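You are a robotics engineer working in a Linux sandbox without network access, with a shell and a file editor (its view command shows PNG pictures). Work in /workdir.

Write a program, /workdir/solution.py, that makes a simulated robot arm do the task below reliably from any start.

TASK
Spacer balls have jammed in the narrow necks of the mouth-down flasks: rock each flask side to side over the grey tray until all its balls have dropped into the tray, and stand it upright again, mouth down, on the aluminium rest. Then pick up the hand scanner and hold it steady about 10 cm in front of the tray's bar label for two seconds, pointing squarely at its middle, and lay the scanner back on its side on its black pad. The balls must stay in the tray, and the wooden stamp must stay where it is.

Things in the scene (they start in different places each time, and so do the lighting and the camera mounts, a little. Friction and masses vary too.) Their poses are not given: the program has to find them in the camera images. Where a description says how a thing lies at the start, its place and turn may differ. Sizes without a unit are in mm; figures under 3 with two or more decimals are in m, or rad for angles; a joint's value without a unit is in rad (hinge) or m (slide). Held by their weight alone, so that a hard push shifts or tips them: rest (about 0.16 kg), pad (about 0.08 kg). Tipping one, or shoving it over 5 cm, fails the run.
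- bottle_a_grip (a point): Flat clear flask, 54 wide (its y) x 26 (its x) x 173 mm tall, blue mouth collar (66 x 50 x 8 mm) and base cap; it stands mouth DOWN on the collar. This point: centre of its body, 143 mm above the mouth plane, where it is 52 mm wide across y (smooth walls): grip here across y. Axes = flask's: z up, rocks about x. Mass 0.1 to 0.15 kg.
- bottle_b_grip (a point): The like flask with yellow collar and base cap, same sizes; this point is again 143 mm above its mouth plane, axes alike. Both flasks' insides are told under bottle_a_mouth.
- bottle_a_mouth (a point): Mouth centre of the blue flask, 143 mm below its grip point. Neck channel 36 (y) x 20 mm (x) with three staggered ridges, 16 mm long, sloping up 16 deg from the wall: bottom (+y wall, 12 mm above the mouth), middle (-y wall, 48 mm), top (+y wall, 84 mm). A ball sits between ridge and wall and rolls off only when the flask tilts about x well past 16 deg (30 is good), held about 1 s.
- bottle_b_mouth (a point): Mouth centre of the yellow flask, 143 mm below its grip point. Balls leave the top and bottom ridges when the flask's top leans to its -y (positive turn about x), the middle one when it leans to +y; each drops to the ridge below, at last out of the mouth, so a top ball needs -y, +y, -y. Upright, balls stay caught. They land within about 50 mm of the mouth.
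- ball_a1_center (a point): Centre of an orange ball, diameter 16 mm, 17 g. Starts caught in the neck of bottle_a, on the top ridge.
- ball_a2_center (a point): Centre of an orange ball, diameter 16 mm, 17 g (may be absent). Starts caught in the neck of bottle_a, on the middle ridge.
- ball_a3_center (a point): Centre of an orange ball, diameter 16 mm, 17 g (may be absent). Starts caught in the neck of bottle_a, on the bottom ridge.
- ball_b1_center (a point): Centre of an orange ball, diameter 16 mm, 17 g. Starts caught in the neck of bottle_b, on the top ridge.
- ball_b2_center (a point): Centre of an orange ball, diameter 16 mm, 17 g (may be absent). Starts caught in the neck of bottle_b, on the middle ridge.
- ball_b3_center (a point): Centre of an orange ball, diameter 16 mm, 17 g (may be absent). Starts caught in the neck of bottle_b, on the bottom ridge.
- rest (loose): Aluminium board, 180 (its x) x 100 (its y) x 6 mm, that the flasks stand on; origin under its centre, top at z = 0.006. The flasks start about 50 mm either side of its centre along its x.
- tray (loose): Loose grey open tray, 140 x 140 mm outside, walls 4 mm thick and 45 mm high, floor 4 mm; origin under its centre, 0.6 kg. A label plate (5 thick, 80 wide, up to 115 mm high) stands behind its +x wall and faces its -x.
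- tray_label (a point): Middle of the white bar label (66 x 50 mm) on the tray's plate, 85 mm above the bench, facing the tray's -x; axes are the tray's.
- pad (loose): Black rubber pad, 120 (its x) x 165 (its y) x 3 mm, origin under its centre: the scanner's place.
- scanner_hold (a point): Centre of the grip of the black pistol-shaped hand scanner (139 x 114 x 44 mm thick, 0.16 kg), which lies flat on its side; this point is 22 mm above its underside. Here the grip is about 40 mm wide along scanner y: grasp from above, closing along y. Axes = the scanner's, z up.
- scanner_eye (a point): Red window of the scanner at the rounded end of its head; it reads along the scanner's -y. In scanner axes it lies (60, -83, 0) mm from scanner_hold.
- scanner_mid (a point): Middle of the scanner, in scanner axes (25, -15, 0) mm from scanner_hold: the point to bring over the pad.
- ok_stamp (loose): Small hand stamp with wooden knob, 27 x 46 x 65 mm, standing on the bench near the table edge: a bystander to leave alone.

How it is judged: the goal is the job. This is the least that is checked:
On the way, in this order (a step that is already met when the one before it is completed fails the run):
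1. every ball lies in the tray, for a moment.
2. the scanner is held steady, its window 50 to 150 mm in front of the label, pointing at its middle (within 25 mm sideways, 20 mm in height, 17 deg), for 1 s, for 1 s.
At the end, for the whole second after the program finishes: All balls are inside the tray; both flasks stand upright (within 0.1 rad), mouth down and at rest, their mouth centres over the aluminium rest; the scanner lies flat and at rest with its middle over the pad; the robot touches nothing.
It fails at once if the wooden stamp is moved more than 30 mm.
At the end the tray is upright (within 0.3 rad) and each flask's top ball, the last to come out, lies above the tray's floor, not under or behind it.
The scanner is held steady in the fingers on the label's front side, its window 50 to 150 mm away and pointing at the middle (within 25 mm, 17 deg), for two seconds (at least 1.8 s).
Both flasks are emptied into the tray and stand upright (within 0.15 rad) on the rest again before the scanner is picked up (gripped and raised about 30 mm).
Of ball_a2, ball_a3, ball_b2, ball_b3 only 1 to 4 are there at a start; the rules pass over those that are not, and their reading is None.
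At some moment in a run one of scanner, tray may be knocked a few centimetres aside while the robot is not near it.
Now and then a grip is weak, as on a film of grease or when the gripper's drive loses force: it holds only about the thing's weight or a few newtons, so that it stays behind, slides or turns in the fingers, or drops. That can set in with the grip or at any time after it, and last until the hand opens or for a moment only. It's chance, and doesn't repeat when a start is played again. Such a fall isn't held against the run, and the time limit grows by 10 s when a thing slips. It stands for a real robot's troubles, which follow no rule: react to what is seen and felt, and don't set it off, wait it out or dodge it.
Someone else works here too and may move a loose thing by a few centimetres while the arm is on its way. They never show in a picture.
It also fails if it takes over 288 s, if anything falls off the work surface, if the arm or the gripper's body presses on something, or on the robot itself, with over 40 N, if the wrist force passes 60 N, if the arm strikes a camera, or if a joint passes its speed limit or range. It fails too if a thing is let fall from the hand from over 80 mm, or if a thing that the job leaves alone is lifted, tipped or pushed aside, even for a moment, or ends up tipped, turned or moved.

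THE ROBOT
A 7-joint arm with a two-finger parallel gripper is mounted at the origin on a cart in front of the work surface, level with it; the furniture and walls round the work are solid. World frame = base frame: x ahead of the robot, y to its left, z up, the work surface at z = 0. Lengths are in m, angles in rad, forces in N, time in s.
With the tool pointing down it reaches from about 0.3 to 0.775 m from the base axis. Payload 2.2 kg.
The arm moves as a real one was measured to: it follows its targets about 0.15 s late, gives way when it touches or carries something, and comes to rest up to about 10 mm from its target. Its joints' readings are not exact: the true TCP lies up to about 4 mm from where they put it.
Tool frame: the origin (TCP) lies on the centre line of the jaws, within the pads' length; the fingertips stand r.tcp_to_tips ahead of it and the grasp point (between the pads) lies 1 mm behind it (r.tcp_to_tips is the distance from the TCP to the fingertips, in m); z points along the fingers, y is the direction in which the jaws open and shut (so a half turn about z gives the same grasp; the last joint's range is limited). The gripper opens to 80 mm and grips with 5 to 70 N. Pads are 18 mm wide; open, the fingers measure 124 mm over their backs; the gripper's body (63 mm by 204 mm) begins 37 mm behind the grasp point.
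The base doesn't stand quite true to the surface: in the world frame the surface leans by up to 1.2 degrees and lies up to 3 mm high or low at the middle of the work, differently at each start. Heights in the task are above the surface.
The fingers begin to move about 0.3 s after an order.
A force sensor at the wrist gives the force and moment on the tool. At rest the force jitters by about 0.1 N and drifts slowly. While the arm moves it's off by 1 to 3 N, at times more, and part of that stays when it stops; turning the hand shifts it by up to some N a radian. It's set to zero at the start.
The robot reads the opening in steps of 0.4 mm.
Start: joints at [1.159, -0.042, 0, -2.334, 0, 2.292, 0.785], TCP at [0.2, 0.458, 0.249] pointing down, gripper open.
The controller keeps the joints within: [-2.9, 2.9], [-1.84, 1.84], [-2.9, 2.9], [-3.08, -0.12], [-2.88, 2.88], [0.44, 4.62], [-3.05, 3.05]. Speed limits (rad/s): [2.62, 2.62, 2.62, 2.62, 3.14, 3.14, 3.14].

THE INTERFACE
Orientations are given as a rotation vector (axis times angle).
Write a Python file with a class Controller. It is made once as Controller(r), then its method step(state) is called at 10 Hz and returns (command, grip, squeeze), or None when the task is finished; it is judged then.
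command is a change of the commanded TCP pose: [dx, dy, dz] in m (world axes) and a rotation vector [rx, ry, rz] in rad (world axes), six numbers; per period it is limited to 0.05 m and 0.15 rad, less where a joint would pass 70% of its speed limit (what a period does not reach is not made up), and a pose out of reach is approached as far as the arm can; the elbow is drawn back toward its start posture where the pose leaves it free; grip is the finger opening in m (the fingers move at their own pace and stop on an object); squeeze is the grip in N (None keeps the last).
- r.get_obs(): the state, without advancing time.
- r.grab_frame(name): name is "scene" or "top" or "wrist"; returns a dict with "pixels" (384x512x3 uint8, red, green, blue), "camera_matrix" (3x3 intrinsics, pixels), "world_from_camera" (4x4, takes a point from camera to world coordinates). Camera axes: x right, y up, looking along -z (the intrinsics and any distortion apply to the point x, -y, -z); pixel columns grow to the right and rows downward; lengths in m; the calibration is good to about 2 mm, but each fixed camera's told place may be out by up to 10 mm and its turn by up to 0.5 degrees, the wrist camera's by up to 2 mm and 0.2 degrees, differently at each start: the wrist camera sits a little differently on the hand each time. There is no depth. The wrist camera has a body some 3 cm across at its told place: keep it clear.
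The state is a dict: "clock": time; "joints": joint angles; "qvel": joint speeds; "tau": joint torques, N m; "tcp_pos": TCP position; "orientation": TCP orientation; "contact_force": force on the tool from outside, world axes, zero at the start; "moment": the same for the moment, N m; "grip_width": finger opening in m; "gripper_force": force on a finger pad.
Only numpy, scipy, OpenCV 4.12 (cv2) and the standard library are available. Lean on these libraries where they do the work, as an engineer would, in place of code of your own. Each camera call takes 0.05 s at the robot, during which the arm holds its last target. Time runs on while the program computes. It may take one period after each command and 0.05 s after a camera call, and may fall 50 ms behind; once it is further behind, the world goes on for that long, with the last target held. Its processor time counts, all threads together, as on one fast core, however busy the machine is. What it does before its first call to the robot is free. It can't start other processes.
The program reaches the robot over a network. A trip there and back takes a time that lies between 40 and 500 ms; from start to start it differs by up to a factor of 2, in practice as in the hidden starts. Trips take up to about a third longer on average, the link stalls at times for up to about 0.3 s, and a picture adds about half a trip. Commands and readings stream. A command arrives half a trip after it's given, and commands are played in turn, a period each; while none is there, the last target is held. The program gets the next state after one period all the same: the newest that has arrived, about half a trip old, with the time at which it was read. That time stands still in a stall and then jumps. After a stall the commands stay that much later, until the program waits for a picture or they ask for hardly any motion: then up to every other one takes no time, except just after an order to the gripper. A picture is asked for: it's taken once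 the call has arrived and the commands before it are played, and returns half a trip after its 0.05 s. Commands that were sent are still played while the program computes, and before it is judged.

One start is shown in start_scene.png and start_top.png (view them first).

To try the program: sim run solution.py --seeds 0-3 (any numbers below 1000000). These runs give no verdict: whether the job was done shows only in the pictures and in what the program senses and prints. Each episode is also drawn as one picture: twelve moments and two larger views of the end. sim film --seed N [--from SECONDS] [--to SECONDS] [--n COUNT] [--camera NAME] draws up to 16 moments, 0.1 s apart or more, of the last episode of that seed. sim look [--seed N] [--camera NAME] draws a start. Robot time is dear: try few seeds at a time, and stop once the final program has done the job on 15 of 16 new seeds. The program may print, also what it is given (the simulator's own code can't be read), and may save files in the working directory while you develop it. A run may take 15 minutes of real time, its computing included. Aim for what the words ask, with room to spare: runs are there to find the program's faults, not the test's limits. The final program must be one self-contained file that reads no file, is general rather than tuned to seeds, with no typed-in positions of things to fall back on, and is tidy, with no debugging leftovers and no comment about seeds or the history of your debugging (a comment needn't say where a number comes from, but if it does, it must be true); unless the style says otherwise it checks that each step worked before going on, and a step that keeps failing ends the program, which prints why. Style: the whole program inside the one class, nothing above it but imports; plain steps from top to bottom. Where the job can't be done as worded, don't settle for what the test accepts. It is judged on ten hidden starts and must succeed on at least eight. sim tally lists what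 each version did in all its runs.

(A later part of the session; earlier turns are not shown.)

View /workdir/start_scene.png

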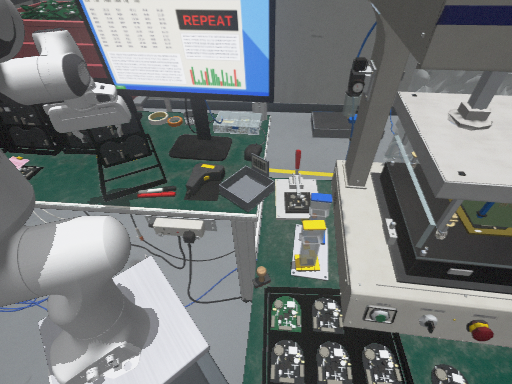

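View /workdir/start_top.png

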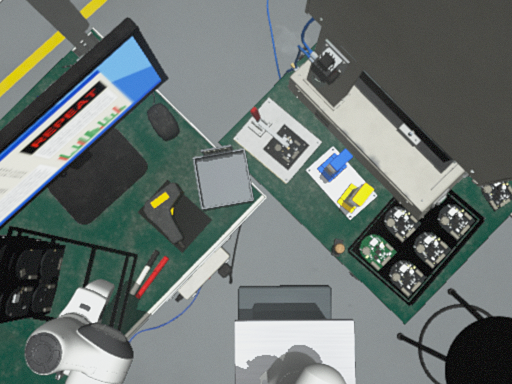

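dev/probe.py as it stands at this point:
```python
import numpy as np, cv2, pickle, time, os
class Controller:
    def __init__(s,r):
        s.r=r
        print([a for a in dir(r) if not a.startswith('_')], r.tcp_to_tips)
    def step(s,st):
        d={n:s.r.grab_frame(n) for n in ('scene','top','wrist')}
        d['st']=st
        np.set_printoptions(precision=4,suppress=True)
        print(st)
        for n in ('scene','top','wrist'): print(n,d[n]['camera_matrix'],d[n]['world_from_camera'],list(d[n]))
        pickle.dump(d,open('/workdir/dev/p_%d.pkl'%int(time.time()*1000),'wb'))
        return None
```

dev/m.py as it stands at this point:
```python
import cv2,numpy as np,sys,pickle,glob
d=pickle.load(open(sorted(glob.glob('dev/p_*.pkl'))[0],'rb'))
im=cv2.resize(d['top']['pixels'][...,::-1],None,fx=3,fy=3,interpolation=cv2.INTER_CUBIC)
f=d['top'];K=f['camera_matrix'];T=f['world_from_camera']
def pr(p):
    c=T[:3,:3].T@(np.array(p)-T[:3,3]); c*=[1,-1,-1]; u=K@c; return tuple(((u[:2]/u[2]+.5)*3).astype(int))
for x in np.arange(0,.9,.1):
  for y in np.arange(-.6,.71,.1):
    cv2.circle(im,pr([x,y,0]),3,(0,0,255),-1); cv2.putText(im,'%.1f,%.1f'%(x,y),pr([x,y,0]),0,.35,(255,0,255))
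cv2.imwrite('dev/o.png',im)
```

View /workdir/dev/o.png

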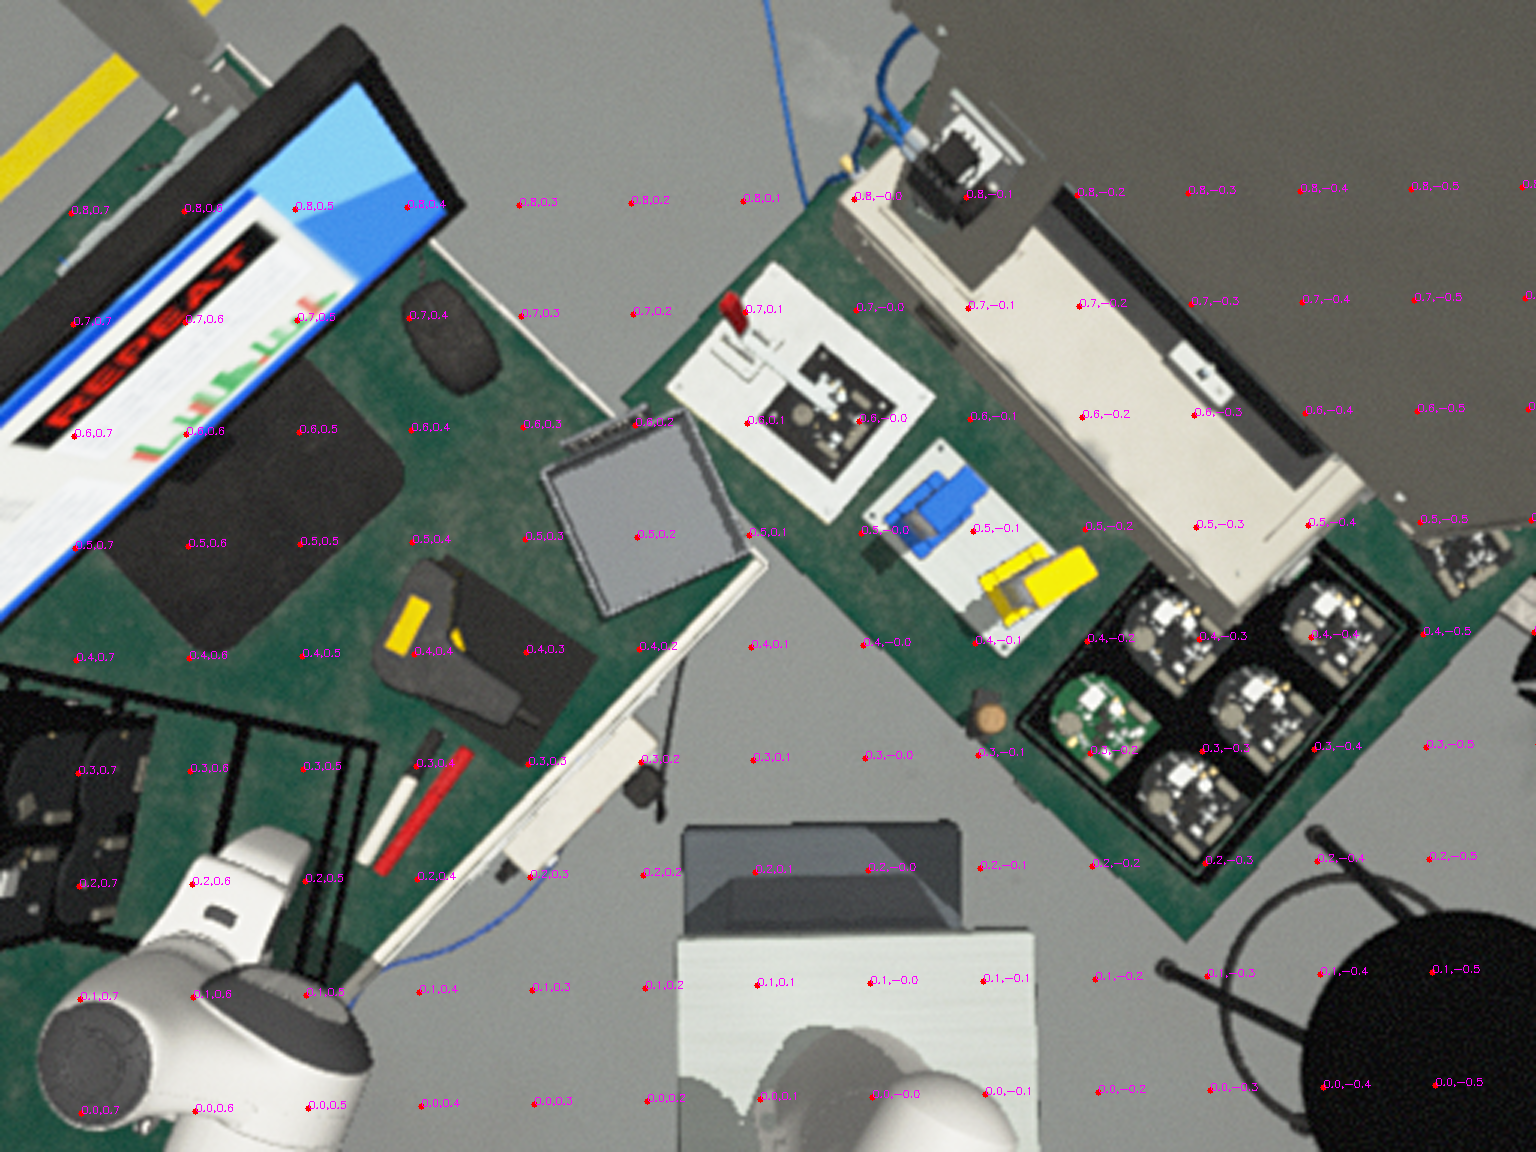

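```bash
cd /workdir; cat > dev/probe.py <<'E'
import numpy as np, cv2, pickle, time, os
from scipy.spatial.transform import Rotation as Rot
class Controller:
    def __init__(s,r):
        s.r=r; s.g=s.run(); s.fr=[]; s.log=[]; s.id=int(time.time()*1000)
    def step(s,st):
        s.st=st; s.log.append(st)
        return next(s.g,None)
    def down(s,yaw,pitch=0): return Rot.from_euler('z',yaw,degrees=True)*Rot.from_euler('x',np.pi)*Rot.from_euler('y',pitch,degrees=True)
    def move(s,p,R):
        d=np.array(p)-s.p; w=(R*s.R.inv()).as_rotvec()
        n=int(max(np.linalg.norm(d)/.02,np.linalg.norm(w)/.06,5))+1
        u=np.linspace(0,1,n+1);u=u*u*(3-2*u)
        for k in np.diff(u): yield np.r_[d*k,w*k],.08,20
        s.p=np.array(p);s.R=R
        for i in range(8): yield np.zeros(6),.08,20
        print(s.st['clock'],np.round(s.st['tcp_pos']-s.p,4),np.round((Rot.from_rotvec(s.st['orientation'])*R.inv()).as_rotvec(),3),np.round(s.st['contact_force'],1),np.round(s.st['joints'],2))
    def snap(s,names=('wrist',)):
        for n in names: s.fr.append((n,s.r.grab_frame(n),s.st))
    def run(s):
        s.p=s.st['tcp_pos'].copy(); s.R=Rot.from_rotvec(s.st['orientation'])
        s.snap(('top','scene'))
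        for p,yaw,pi in [((.38,.35,.25),55,0),((.38,.35,.13),55,0),((.40,.17,.2),20,35),((.52,.2,.25),20,0),((.47,-.08,.32),45,0),((.43,-.12,.24),45,0),((.36,-.02,.24),-40,35)]:
            yield from s.move(p,s.down(yaw,pi)); s.snap()
        s.snap(('top','scene'))
        pickle.dump((s.fr,s.log),open('/workdir/dev/s_%d.pkl'%s.id,'wb'))
E
sim run dev/probe.py --seeds 0-0
cat > dev/show.py <<'E'
import cv2,numpy as np,sys,pickle,glob
fr,log=pickle.load(open(sorted(glob.glob('dev/s_*.pkl'))[int(sys.argv[1])],'rb'))
ims=[f['pixels'][...,::-1] for n,f,s in fr][2:]
ims=[cv2.resize(i,None,fx=1.3,fy=1.3,interpolation=cv2.INTER_CUBIC) for i in ims]
while len(ims)%3: ims.append(ims[0]*0)
cv2.imwrite('dev/o.png',np.vstack([np.hstack(ims[i:i+3]) for i in range(0,len(ims),3)]))
E
python3 dev/show.py -1
```

View /workdir/dev/o.png

```text
seed 0: ran (20.72 s)
  peaks (forces smoothed over 0.04 s; joint_speed as a share of its limit): {'wrist_N': 1.64, 'joint_speed': 0.7}
  printed:
    2.5833 [-0.0028 -0.0015  0.0001] [ 0.006 -0.004 -0.011] [ 0.6  0.  -0.2] [ 0.92 -0.01 -0.18 -2.29  0.    2.29  0.58]
    4.55 [-0.0009 -0.0025 -0.0019] [-0.022  0.    -0.009] [ 0.5  0.1 -0.1] [ 0.85  0.24 -0.1  -2.34  0.02  2.56  0.57]
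    7.3083 [ 0.0005  0.0228 -0.007 ] [-0.064  0.045  0.058] [ 1.4 -0.7  1. ] [ 0.05 -0.08  0.17 -2.68 -1.56  3.22  2.17]
    9.6333 [-0.0167  0.0241 -0.0093] [ 0.018 -0.14   0.059] [ 1.7 -0.9  0.3] [ 0.67  0.06 -0.25 -2.28 -0.04  2.47  0.83]
    12.3667 [-0.0118  0.0254 -0.0098] [ 0.063 -0.107  0.056] [0.8 0.1 0.1] [ 0.23 -0.31 -0.36 -2.45 -0.04  2.26 -0.15]
    14.1833 [-0.0187  0.0268 -0.0084] [ 0.07  -0.077  0.061] [0.6 0.  0.4] [ 0.04 -0.27 -0.3  -2.64  0.01  2.44 -0.32]
    18.1 [-0.0142  0.0269 -0.0098] [-0.11  -0.039  0.081] [ 1.5 -2.9  1.5] [-0.62 -0.99  1.32 -3.07  0.96  2.83  1.11]
seed 0 drawn, picture: /workdir/pics/film_3_0.png
1 run
```

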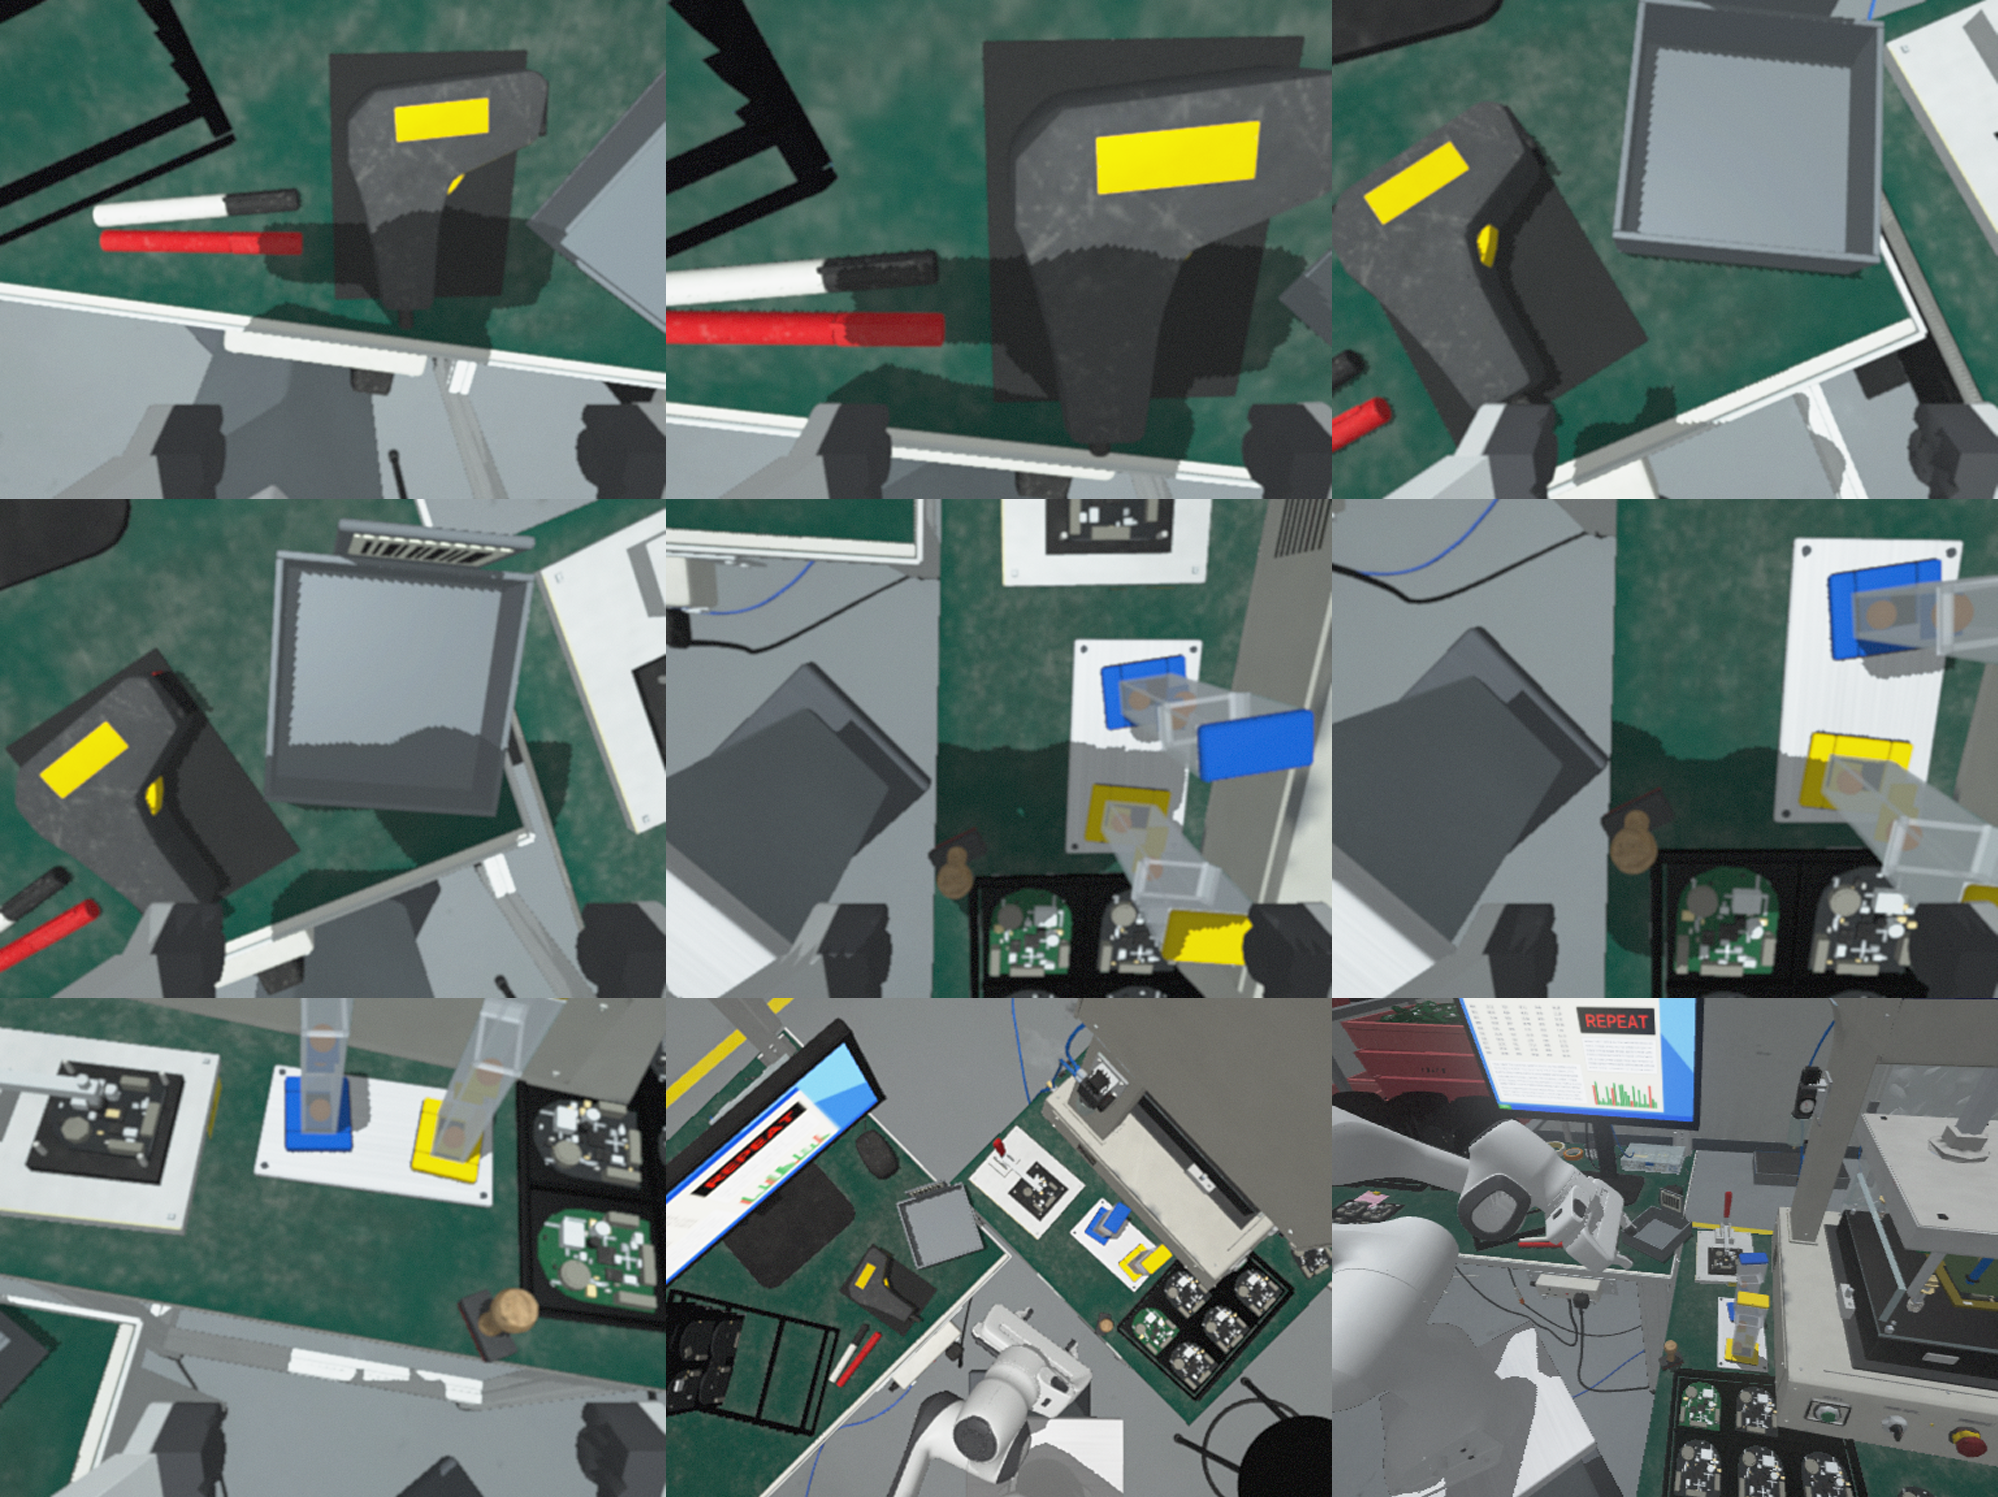

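```bash
cd /workdir; cat > dev/lib.py <<'E'
import cv2,numpy as np,sys,pickle,glob
np.set_printoptions(precision=4,suppress=True,linewidth=160)
def P(f):
    return f['camera_matrix']@np.diag([1,-1,-1.])@np.linalg.inv(f['world_from_camera'])[:3]
def proj(f,p):
    q=np.c_[np.atleast_2d(p),np.ones(len(np.atleast_2d(p)))]@P(f).T; return q[:,:2]/q[:,2:]
def back(f,uv,z):
    p=P(f);H=np.c_[p[:,:2],p[:,2]*z+p[:,3]];q=np.c_[uv,np.ones(len(uv))]@np.linalg.inv(H).T;return q[:,:2]/q[:,2:]
def tri(fs,uvs):
    A=[]
    for f,(u,v) in zip(fs,uvs):
        p=P(f);A+=[u*p[2]-p[0],v*p[2]-p[1]]
    A=np.array(A);return np.linalg.lstsq(A[:,:3],-A[:,3],rcond=None)[0]
def rect(f,c,yaw,z,res,n,img=None):
    # image right = object +x, down = object -y
    p=P(f);H=np.c_[p[:,:2],p[:,2]*z+p[:,3]];co,si=np.cos(yaw),np.sin(yaw)
    A=np.array([[co,-si,c[0]],[si,co,c[1]],[0,0,1]])@np.array([[res,0,-res*n/2],[0,-res,res*n/2],[0,0,1]])
    return cv2.warpPerspective(f['pixels'][...,::-1].copy() if img is None else img,H@A,(n,n),flags=cv2.INTER_CUBIC|cv2.WARP_INVERSE_MAP)
E
cat > dev/m.py <<'E'
from lib import *
fr,log=pickle.load(open(sorted(glob.glob('dev/s_*.pkl'))[0],'rb'))
fs=[f for n,f,s in fr][2:6]
for z in (.04,.045,.05,.055):
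  print(z)
  for f in fs:
    im=f['pixels'].astype(int);m=((np.minimum(im[...,0],im[...,1])-im[...,2])>90).astype(np.uint8)
    c=max(cv2.findContours(m,0,1)[0],key=cv2.contourArea)[:,0]
    r=cv2.minAreaRect((back(f,c,z)*1000).astype(np.float32));print(np.round(np.r_[r[0],r[1],r[2]],1))
f=fs[0];im=f['pixels'].astype(int);m=((np.minimum(im[...,0],im[...,1])-im[...,2])>90).astype(np.uint8)
c=max(cv2.findContours(m,0,1)[0],key=cv2.contourArea)[:,0]
r=cv2.minAreaRect((back(f,c,.047)*1000).astype(np.float32))
o=[]
for z in (.047,.025):
  row=[]
  for f in (fs[0],fs[1],fs[3]):
    i=rect(f,np.array(r[0])/1000+np.array([-.02,-.04]),np.radians(r[2]),z,.0003,660)
    i=(255*(i/255.)**.5).astype(np.uint8)
    for k in range(-10,11):
        cv2.line(i,(int(330+k*33.33),0),(int(330+k*33.33),8),(0,0,255));cv2.line(i,(0,int(330+k*33.33)),(8,int(330+k*33.33)),(0,0,255))
    row.append(i)
  o.append(np.hstack(row))
cv2.imwrite('dev/o.png',np.vstack(o))
E
python3 dev/m.py
```

View /workdir/dev/o.png

```text
0.04
[440.  357.3  19.3  52.6  60.2]
[441.6 354.8  19.8  54.3  60.1]
[440.5 365.2  19.4  52.7  59.9]
[432.1 363.9  19.3  53.1  60.1]
0.045
[439.5 358.3  19.   51.7  60.2]
[440.8 356.7  19.2  52.7  60.1]
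[440.  362.4  19.1  51.7  59.9]
[434.2 362.2  19.   52.2  60.1]
0.05
[439.  359.3  18.7  50.8  60.2]
[440.  358.5  18.6  51.1  60.1]
[439.5 359.6  18.7  50.7  59.9]
[436.3 360.5  18.6  51.3  60.1]
0.055
[438.5 360.4  18.3  49.9  60.2]
[439.1 360.4  18.   49.5  60.1]
[439.  356.8  18.3  49.7  59.9]
[438.5 358.8  18.3  50.4  60.1]
```

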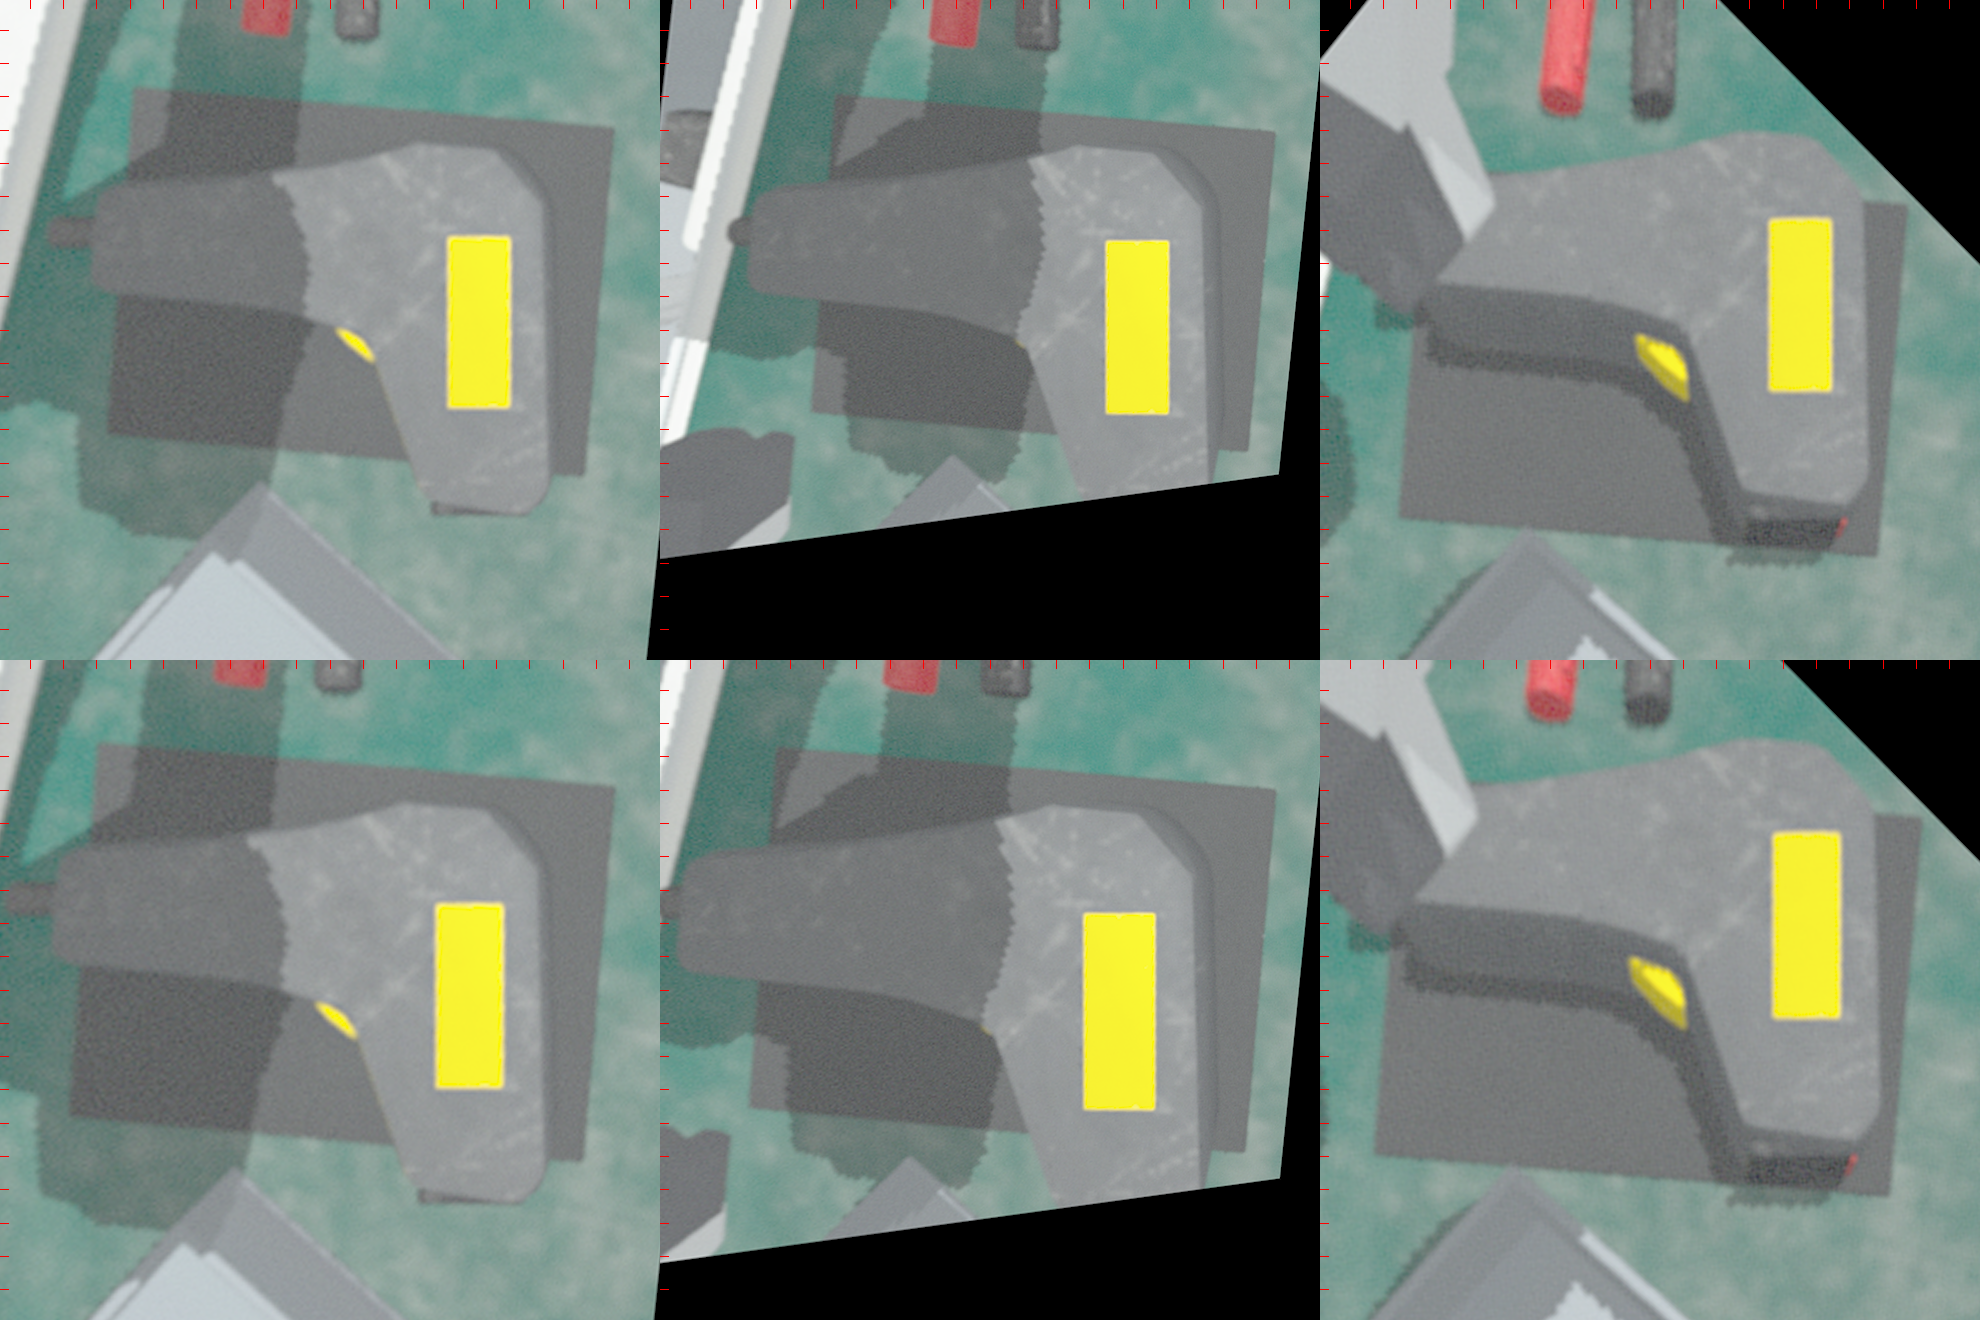

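```bash
cd /workdir; rm dev/p_*; cat > dev/probe0.py <<'E'
import pickle, time
class Controller:
    def __init__(s,r): s.r=r
    def step(s,st):
        pickle.dump({'top':s.r.grab_frame('top')},open('/workdir/dev/p_%d.pkl'%int(time.time()*1e6),'wb'))
E
sim run dev/probe0.py --seeds 0-23 | tail -2
cat > dev/m.py <<'E'
from lib import *
ims=[rect(pickle.load(open(p,'rb'))['top'],(.48,.13),-np.pi/2,0,.002,400)[90:330,30:370] for p in sorted(glob.glob('dev/p_*'))]
cv2.imwrite('dev/o.png',np.vstack([np.hstack(ims[i:i+6]) for i in range(0,24,6)]))
E
python3 dev/m.py
```

View /workdir/dev/o.png

```text
  peaks (forces smoothed over 0.04 s; joint_speed as a share of its limit): {'wrist_N': 0.03, 'joint_speed': 0.0}
24 run
```

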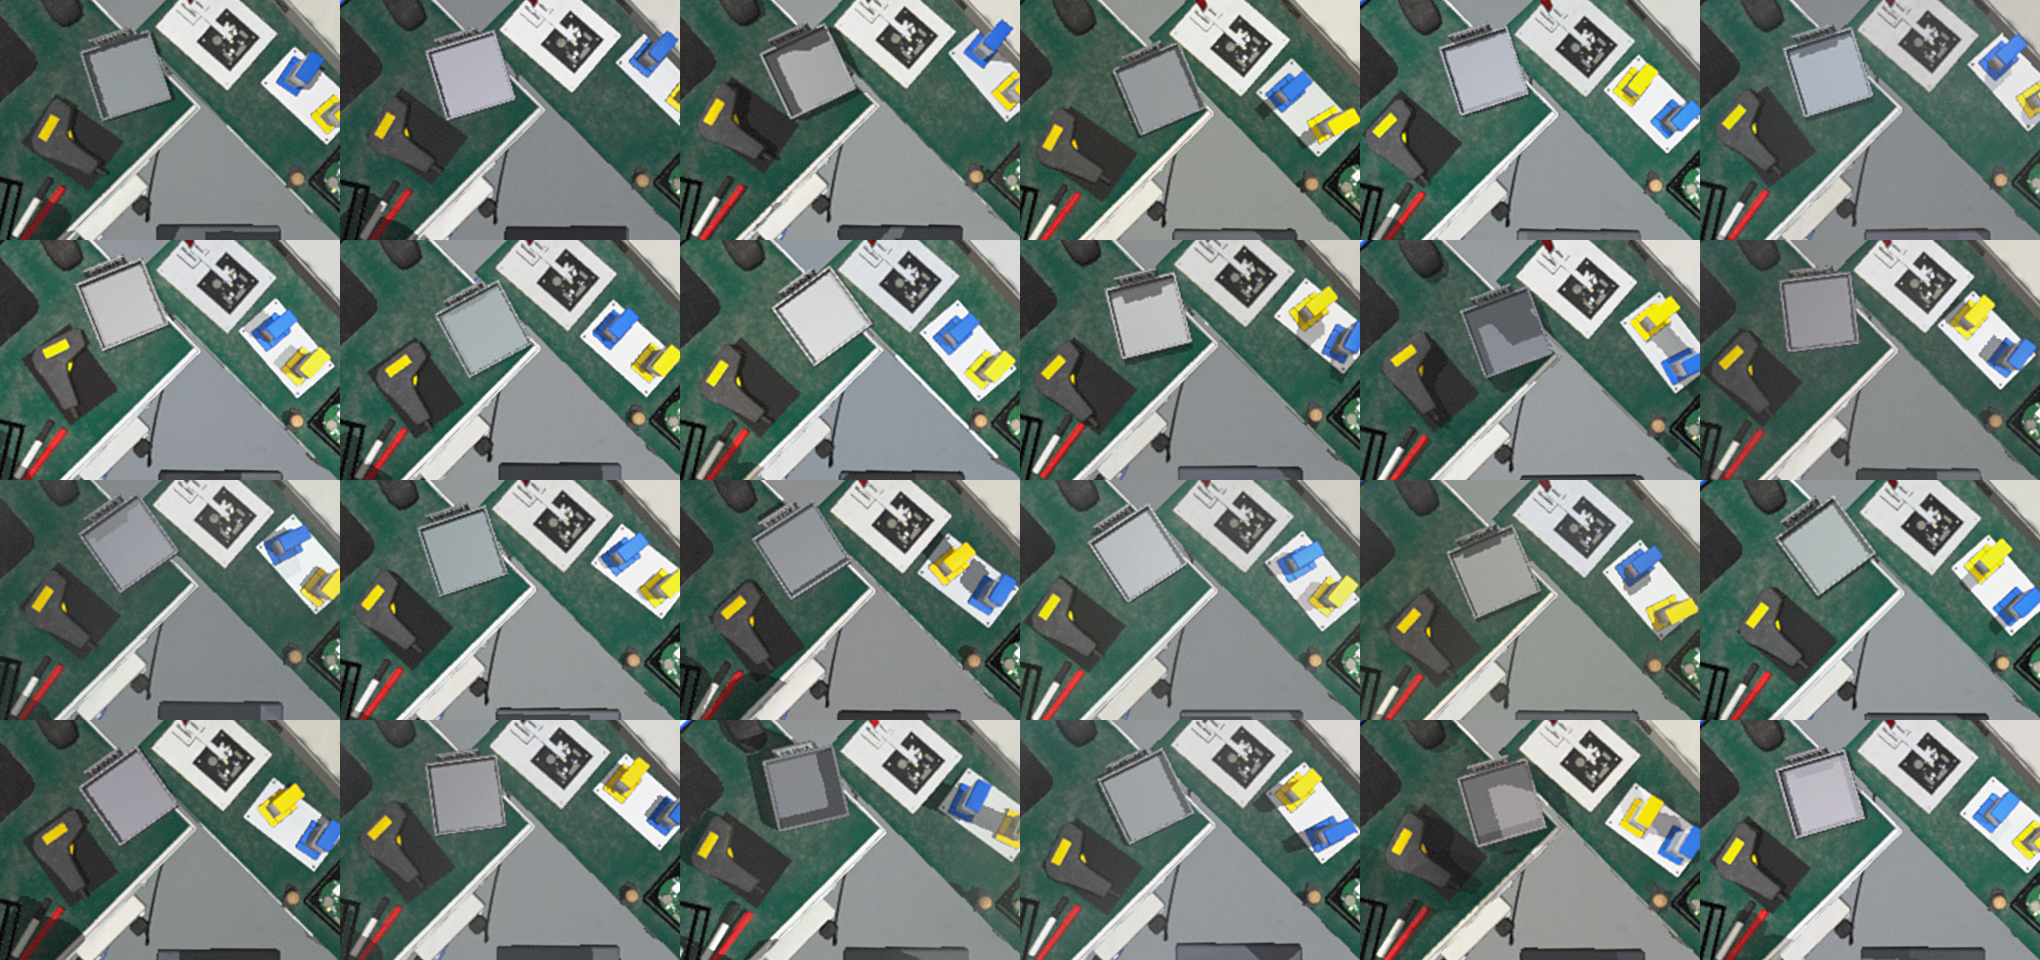

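```bash
cd /workdir; cat > dev/vis.txt <<'E'
    # ------------------------------------------------------------------ geometry

    @staticmethod
    def pose(x=0.0, y=0.0, z=0.0, yaw=0.0, roll=0.0, pitch=0.0):
        out = np.eye(4)
        out[:3, :3] = Rotation.from_euler("xyz", [roll, pitch, yaw]).as_matrix()
        out[:3, 3] = x, y, z
        return out

    @staticmethod
    def yaw(pose):
        return np.arctan2(pose[1, 0], pose[0, 0])

    @staticmethod
    def tilt(pose):
        return np.arccos(np.clip(pose[2, 2], -1, 1))

    @staticmethod
    def gap(a, b):
        """Distance and angle between two poses."""
        return np.linalg.norm(a[:3, 3] - b[:3, 3]), Rotation.from_matrix(a[:3, :3].T @ b[:3, :3]).magnitude()

    def level(self, pose):
        return self.pose(*pose[:3, 3], self.yaw(pose))

    def facing(self, pose, yaw, step=np.pi):
        """The pose of a symmetric thing, turned by whole steps to come closest to a heading."""
        return pose @ self.pose(yaw=step * np.round(((yaw - self.yaw(pose) + np.pi) % (2 * np.pi) - np.pi) / step))

    # -------------------------------------------------------------------- vision

    @staticmethod
    def projection(frame):
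        return frame["camera_matrix"] @ np.diag([1.0, -1.0, -1.0]) @ inv(frame["world_from_camera"])[:3]

    def project(self, frame, pose, points):
        return cv2.perspectiveTransform(np.asarray(points, float)[None], np.vstack(
            [(self.projection(frame) @ pose)[[0, 1, 2, 2]]]))[0, :, :2]

    @staticmethod
    def contrast(pixels, name):
        """How much of a colour each pixel has, in grey levels."""
        r, g, b = cv2.split(pixels.astype(np.float32))
        return {"blue": lambda: np.minimum(b - r, 2 * (b - g)),
                "yellow": lambda: np.minimum(r, 1.2 * g) - b - 2 * np.maximum(r - 1.25 * g, 0),
                "orange": lambda: np.minimum(2 * (r - g), r - b),
                "green": lambda: g - r,
                "bare": lambda: r - g,
                "grey": lambda: (r + g + b) / 3}[name]()

    def feature(self, pixels, name, cell):
        """A map in 0..1 that changes little with the lighting; cell is the pixel size in m."""
        grey = self.contrast(pixels, "grey")
        if name == "line":
            size = 2 * int(0.006 / cell) + 1
            ridge = cv2.morphologyEx(np.log(grey + 20), cv2.MORPH_TOPHAT, np.ones((size, size)))
            return np.clip(ridge / 0.2, 0, 1)
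        if name == "light":
            return np.clip((grey - 60) / 60, 0, 1)
        share = self.contrast(pixels, name) / (pixels.max(axis=2) + np.float32(20))
        low, high = (0.08, 0.2) if name == "green" else (0.15, 0.4)
        return np.clip((share - low) / (high - low), 0, 1)

    def search(self, frame, template, centre, span, yaws, cell):
        """Best level pose of a template within span of a point, and its score.

        A template is a list of (feature, height, rectangles); a rectangle (x, y, length, width, weight)
        scores the weight times the mean of the feature over it.
        """
        reach = max(np.hypot(abs(x) + a / 2, abs(y) + b / 2) for _, _, part in template for x, y, a, b, _ in part)
        k, n = int(reach / cell) + 1, int(span / cell)
        size = 2 * (n + k) + 1
        maps = []
        for name, height, _ in template:
            plane = self.pose(centre[0] - (n + k) * cell, centre[1] - (n + k) * cell, centre[2] + height)
            warp = (self.projection(frame) @ plane)[:, [0, 1, 3]] * [cell, cell, 1]
            flat = cv2.warpPerspective(frame["pixels"], warp, (size, size),
                                       flags=cv2.INTER_LINEAR | cv2.WARP_INVERSE_MAP)
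            maps.append(self.feature(flat, name, cell))
        gy, gx = np.mgrid[-k:k + 1, -k:k + 1].astype(np.float32) * np.float32(cell)
        best, best_score = None, -np.inf
        for yaw in yaws:
            u, v = gx * np.cos(yaw) + gy * np.sin(yaw), gy * np.cos(yaw) - gx * np.sin(yaw)
            total = 0
            for image, (_, _, part) in zip(maps, template):
                kernel = np.zeros_like(gx)
                for x, y, a, b, weight in part:
                    inside = (abs(u - x) <= a / 2) & (abs(v - y) <= b / 2)
                    kernel[inside] += weight / inside.sum()
                total = total + cv2.matchTemplate(image, kernel, cv2.TM_CCORR)
            _, score, _, (i, j) = cv2.minMaxLoc(total)
            if score > best_score:
                best_score = score
                best = self.pose(centre[0] + (i - n) * cell, centre[1] + (j - n) * cell, centre[2], yaw)
        return best, best_score

    def outline(self, frame, pose, boxes):
        """Points along the silhouettes of boxes (x, y, z, sizes), and their outward normals in the picture."""
        points, normals = [], []
        for box in boxes:
            corners = box[:3] + np.array(list(product((-0.5, 0.5), repeat=3))) * box[3:]
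            uv = self.project(frame, pose, corners)
            hull = cv2.convexHull(uv.astype(np.float32), returnPoints=False)[:, 0]
            for a, b in zip(hull, np.roll(hull, -1)):
                edge = uv[b] - uv[a]
                length = np.linalg.norm(edge)
                for share in np.linspace(0, 1, int(min(length / 3, 30)) + 2)[1:-1]:
                    points.append(corners[a] + share * (corners[b] - corners[a]))
                    normals.append([edge[1] / length, -edge[0] / length])
        return np.array(points), np.array(normals)

    def fit(self, frame, colour, boxes, start, freedom, radii=(10, 5, 3)):
        """Pull the outline of boxes onto the edges of a colour ("line": onto thin bright lines).

        freedom is how far the pose may be expected to shift and turn, in its own axes.
        Returns the pose and the share of the outline in view that lies on an edge.
        """
        if colour == "line":
            image = 60 * np.log(self.contrast(frame["pixels"], "grey") + 20)
        else:
            image = self.contrast(frame["pixels"], colour)
        image = cv2.GaussianBlur(image, (0, 0), 0.7)

        def shifted(step):
            change = np.eye(4)
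            change[:3, 3] = step[:3] * freedom[:3]
            change[:3, :3] = Rotation.from_rotvec(step[3:] * freedom[3:]).as_matrix()
            return start @ change

        step, support = np.zeros(6), 0.0
        for radius in radii:
            points, normals = self.outline(frame, shifted(step), boxes)
            uv = self.project(frame, shifted(step), points)
            seen = np.all((uv > 4) & (uv < np.array(image.shape[::-1]) - 5), axis=1)
            if seen.sum() < 15:
                return start, 0.0
            points, normals, uv = points[seen], normals[seen], uv[seen]
            offsets = np.arange(-radius, radius + 0.1, 0.25)

            def across(shift):
                where = uv[:, None] + (offsets + shift)[:, None] * normals[:, None]
                return cv2.remap(image, where.astype(np.float32), None, cv2.INTER_LINEAR,
                                 borderMode=cv2.BORDER_REPLICATE)

            if colour == "line":
                response = across(0) - np.maximum(across(-5), across(5)) + 0.1 * (across(-1.5) + across(1.5) - across(-4) - across(4))
            else:
                response = across(-1) - across(1)
            strong = response.max(axis=1) > (4 if colour in ("line", "bare") else 14)
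            if strong.sum() < 12:
                return start, 0.0
            edges = uv + offsets[response.argmax(axis=1), None] * normals

            def misses(step):
                off = np.sum((self.project(frame, shifted(step), points) - edges) * normals, axis=1)
                return np.r_[off[strong], step]

            result = least_squares(misses, step, loss="cauchy", f_scale=radius / 4, max_nfev=20)
            step, support = result.x, np.sum(abs(result.fun[:-6]) < 1.5) / len(points)
        return shifted(step), support
E
cat > dev/t1.py <<'E'
from lib import *
import time
from itertools import product
from numpy.linalg import inv
from scipy.optimize import least_squares
from scipy.spatial.transform import Rotation
exec("class C:\n"+open('dev/vis.txt').read())
c=C()
FL=lambda col:[(col,.173,[(0,0,.026,.054,1.6),(0,0,.04,.068,-.8)]),(col,.008,[(0,0,.05,.066,1.2),(0,0,.07,.086,-.6)])]
TRAY=[('line',.045,[(.068,0,.004,.14,.25),(-.068,0,.004,.14,.25),(0,.068,.14,.004,.25),(0,-.068,.14,.004,.25),(0,0,.11,.11,-.6)]),('green',.045,[(0,0,.13,.13,-.5)])]
SC=[('yellow',.044,[(.058,-.025,.018,.05,2),(.058,-.025,.03,.062,-1.2),(.02,-.031,.01,.01,.15)]),('green',.044,[(0,0,.1,.03,-.5)]),('light',.044,[(0,0,.1,.03,-.5)])]
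REST=[('green',.006,[(0,0,.18,.1,-2),(0,0,.2,.12,1.5)]),('light',.006,[(0,0,.18,.1,2),(0,0,.2,.12,-1.4)])]
def draw(im,f,T,boxes,s=1):
    p,n=c.outline(f,T,np.array(boxes))
    for u in c.project(f,T,p): cv2.circle(im,tuple(((u+.5)*s).astype(int)),1,(0,0,255),-1)
FB=[(0,0,.169,.026,.054,.008),(0,0,.004,.05,.066,.008)];TB=[(0,0,.045,.136,.136,0)];SB=[(.058,-.025,.044,.018,.05,0)];RB=[(0,0,.006,.18,.1,0)]
if __name__=='__main__':
  ims=[]
  for p in sorted(glob.glob('dev/p_*')):
    f=pickle.load(open(p,'rb'))['top'];t=time.process_time();out=[];im=f['pixels'][...,::-1].copy()
    for tp,n,b,z in((FL('blue'),180,FB,.006),(FL('yellow'),180,FB,.006),(TRAY,90,TB,0),(SC,360,SB,.003)):
        T,s=c.search(f,tp,(.45,0,z),.45,np.radians(np.arange(0,n,5 if n==90 else 10)),.003);out+=[*T[:2,3],np.degrees(c.yaw(T)),s];draw(im,f,T,b)
        if n==180: last=T; mid=(mid+T[:3,3])/2 if tp[0][0]=='yellow' else T[:3,3]
    T,s=c.search(f,REST,(*mid[:2],0),.05,np.radians(np.arange(0,180,4)),.003);out+=[*T[:2,3],np.degrees(c.yaw(T)),s];draw(im,f,T,RB)
    print(' '.join('%6.2f'%x for x in out),round(time.process_time()-t,2));ims.append(im[90:290,100:420])
  cv2.imwrite('dev/o.png',np.vstack([np.hstack(ims[i:i+6]) for i in range(0,24,6)]))
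E
python3 dev/t1.py
```

View /workdir/dev/o.png

```text
  0.55  -0.12  60.00   1.65   0.47  -0.19  40.00   1.60   0.55   0.22  20.00   0.50   0.40   0.32  60.00   1.15   0.51  -0.15  48.00   0.95 0.95
  0.58  -0.14  50.00   1.64   0.51  -0.22  50.00   1.55   0.55   0.21  20.00   0.54   0.40   0.33  60.00   1.18   0.54  -0.18  44.00   0.75 0.91
  0.60  -0.14  50.00   1.60   0.52  -0.19  40.00   1.64   0.56   0.21  25.00   0.63   0.43   0.35  60.00   1.11   0.56  -0.16  40.00   0.83 0.88
  0.52  -0.06  40.00   1.70   0.45  -0.14  30.00   1.68   0.52   0.19  25.00   0.66   0.38   0.35  70.00   1.15   0.48  -0.10  44.00   0.95 0.92
  0.47  -0.15  40.00   1.63   0.53  -0.07  50.00   1.76   0.56   0.22  20.00   0.52   0.39   0.38  50.00   1.10   0.49  -0.11  44.00   0.90 0.92
  0.58  -0.13  50.00   1.65   0.50  -0.20  30.00   1.69   0.55   0.21  15.00   0.53   0.41   0.36  50.00   1.08   0.54  -0.16  40.00   0.80 0.92
  0.52  -0.07  40.00   1.69   0.45  -0.13  50.00   1.68   0.57   0.22  20.00   0.73   0.42   0.34  30.00   1.04   0.48  -0.10  40.00   0.90 0.92
  0.52  -0.07  50.00   1.70   0.45  -0.15  50.00   1.60   0.52   0.18  30.00   0.67   0.39   0.33  40.00   1.10   0.48  -0.11  48.00   0.91 0.94
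  0.51  -0.07  50.00   1.73   0.44  -0.14  50.00   1.67   0.55   0.19  35.00   0.69   0.38   0.35  60.00   1.06   0.48  -0.11  40.00   0.89 0.92
  0.49  -0.17  60.00   1.61   0.56  -0.10  40.00   1.70   0.55   0.21  15.00   0.65   0.39   0.36  50.00   1.17   0.53  -0.14  48.00   0.87 0.92
  0.45  -0.17  30.00   1.72   0.54  -0.11  40.00   1.69   0.51   0.18  20.00   0.69   0.41   0.35  40.00   1.17   0.49  -0.14  36.00   0.94 0.91
  0.47  -0.14  50.00   1.59   0.54  -0.07  50.00   1.71   0.55   0.23   5.00   0.72   0.41   0.37  50.00   1.22   0.50  -0.10  44.00   0.89 0.91
  0.57  -0.10  30.00   1.69   0.49  -0.17  50.00   1.61   0.57   0.21  35.00   0.60   0.41   0.34  60.00   1.18   0.53  -0.14  40.00   0.86 0.92
  0.55  -0.09  40.00   1.67   0.48  -0.17  40.00   1.72   0.56   0.22  20.00   0.68   0.41   0.36  60.00   1.09   0.52  -0.13  52.00   0.88 0.82
  0.47  -0.14  60.00   1.62   0.53  -0.07  40.00   1.70   0.56   0.23  35.00   0.68   0.39   0.33  50.00   1.17   0.50  -0.10  52.00   0.91 0.8
  0.53  -0.08  30.00   1.72   0.47  -0.14  50.00   1.69   0.55   0.23  35.00   0.69   0.40   0.36  60.00   1.05   0.50  -0.11  40.00   0.85 0.9
  0.53  -0.08  40.00   1.64   0.43  -0.14  30.00   1.72   0.52   0.20  25.00   0.57   0.36   0.33  50.00   1.17   0.48  -0.11  40.00   0.89 0.9
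  0.45  -0.15  40.00   1.66   0.53  -0.10  50.00   1.69   0.56   0.22  35.00   0.68   0.38   0.31  60.00   1.09   0.49  -0.13  40.00   0.87 0.91
  0.46  -0.16  60.00   1.61   0.53  -0.08  30.00   1.68   0.54   0.21  35.00   0.57   0.41   0.33  40.00   1.22   0.49  -0.12  52.00   0.98 0.9
  0.51  -0.18  50.00   1.58   0.57  -0.10  60.00   1.67   0.55   0.22  10.00   0.62   0.43   0.35  50.00   1.19   0.54  -0.13  48.00   0.89 0.9
  0.53  -0.10  60.00   1.63   0.48  -0.19  60.00   1.52   0.56   0.22  15.00   0.71   0.50   0.44 -120.00   1.13   0.51  -0.15  52.00   0.76 0.91
  0.47  -0.14  30.00   1.73   0.56  -0.08  50.00   1.72   0.55   0.22  25.00   0.77   0.39   0.33  70.00   1.09   0.51  -0.12  36.00   0.85 0.9
  0.45  -0.16  60.00   1.59   0.50  -0.08  60.00   1.75   0.53   0.19  15.00   0.69   0.41   0.34  60.00   1.19   0.48  -0.12  52.00   0.96 0.91
  0.52  -0.11  50.00   1.74   0.46  -0.19  40.00   1.61   0.55   0.23  15.00   0.59   0.39   0.35  60.00   1.03   0.49  -0.15  48.00   0.88 0.91
```

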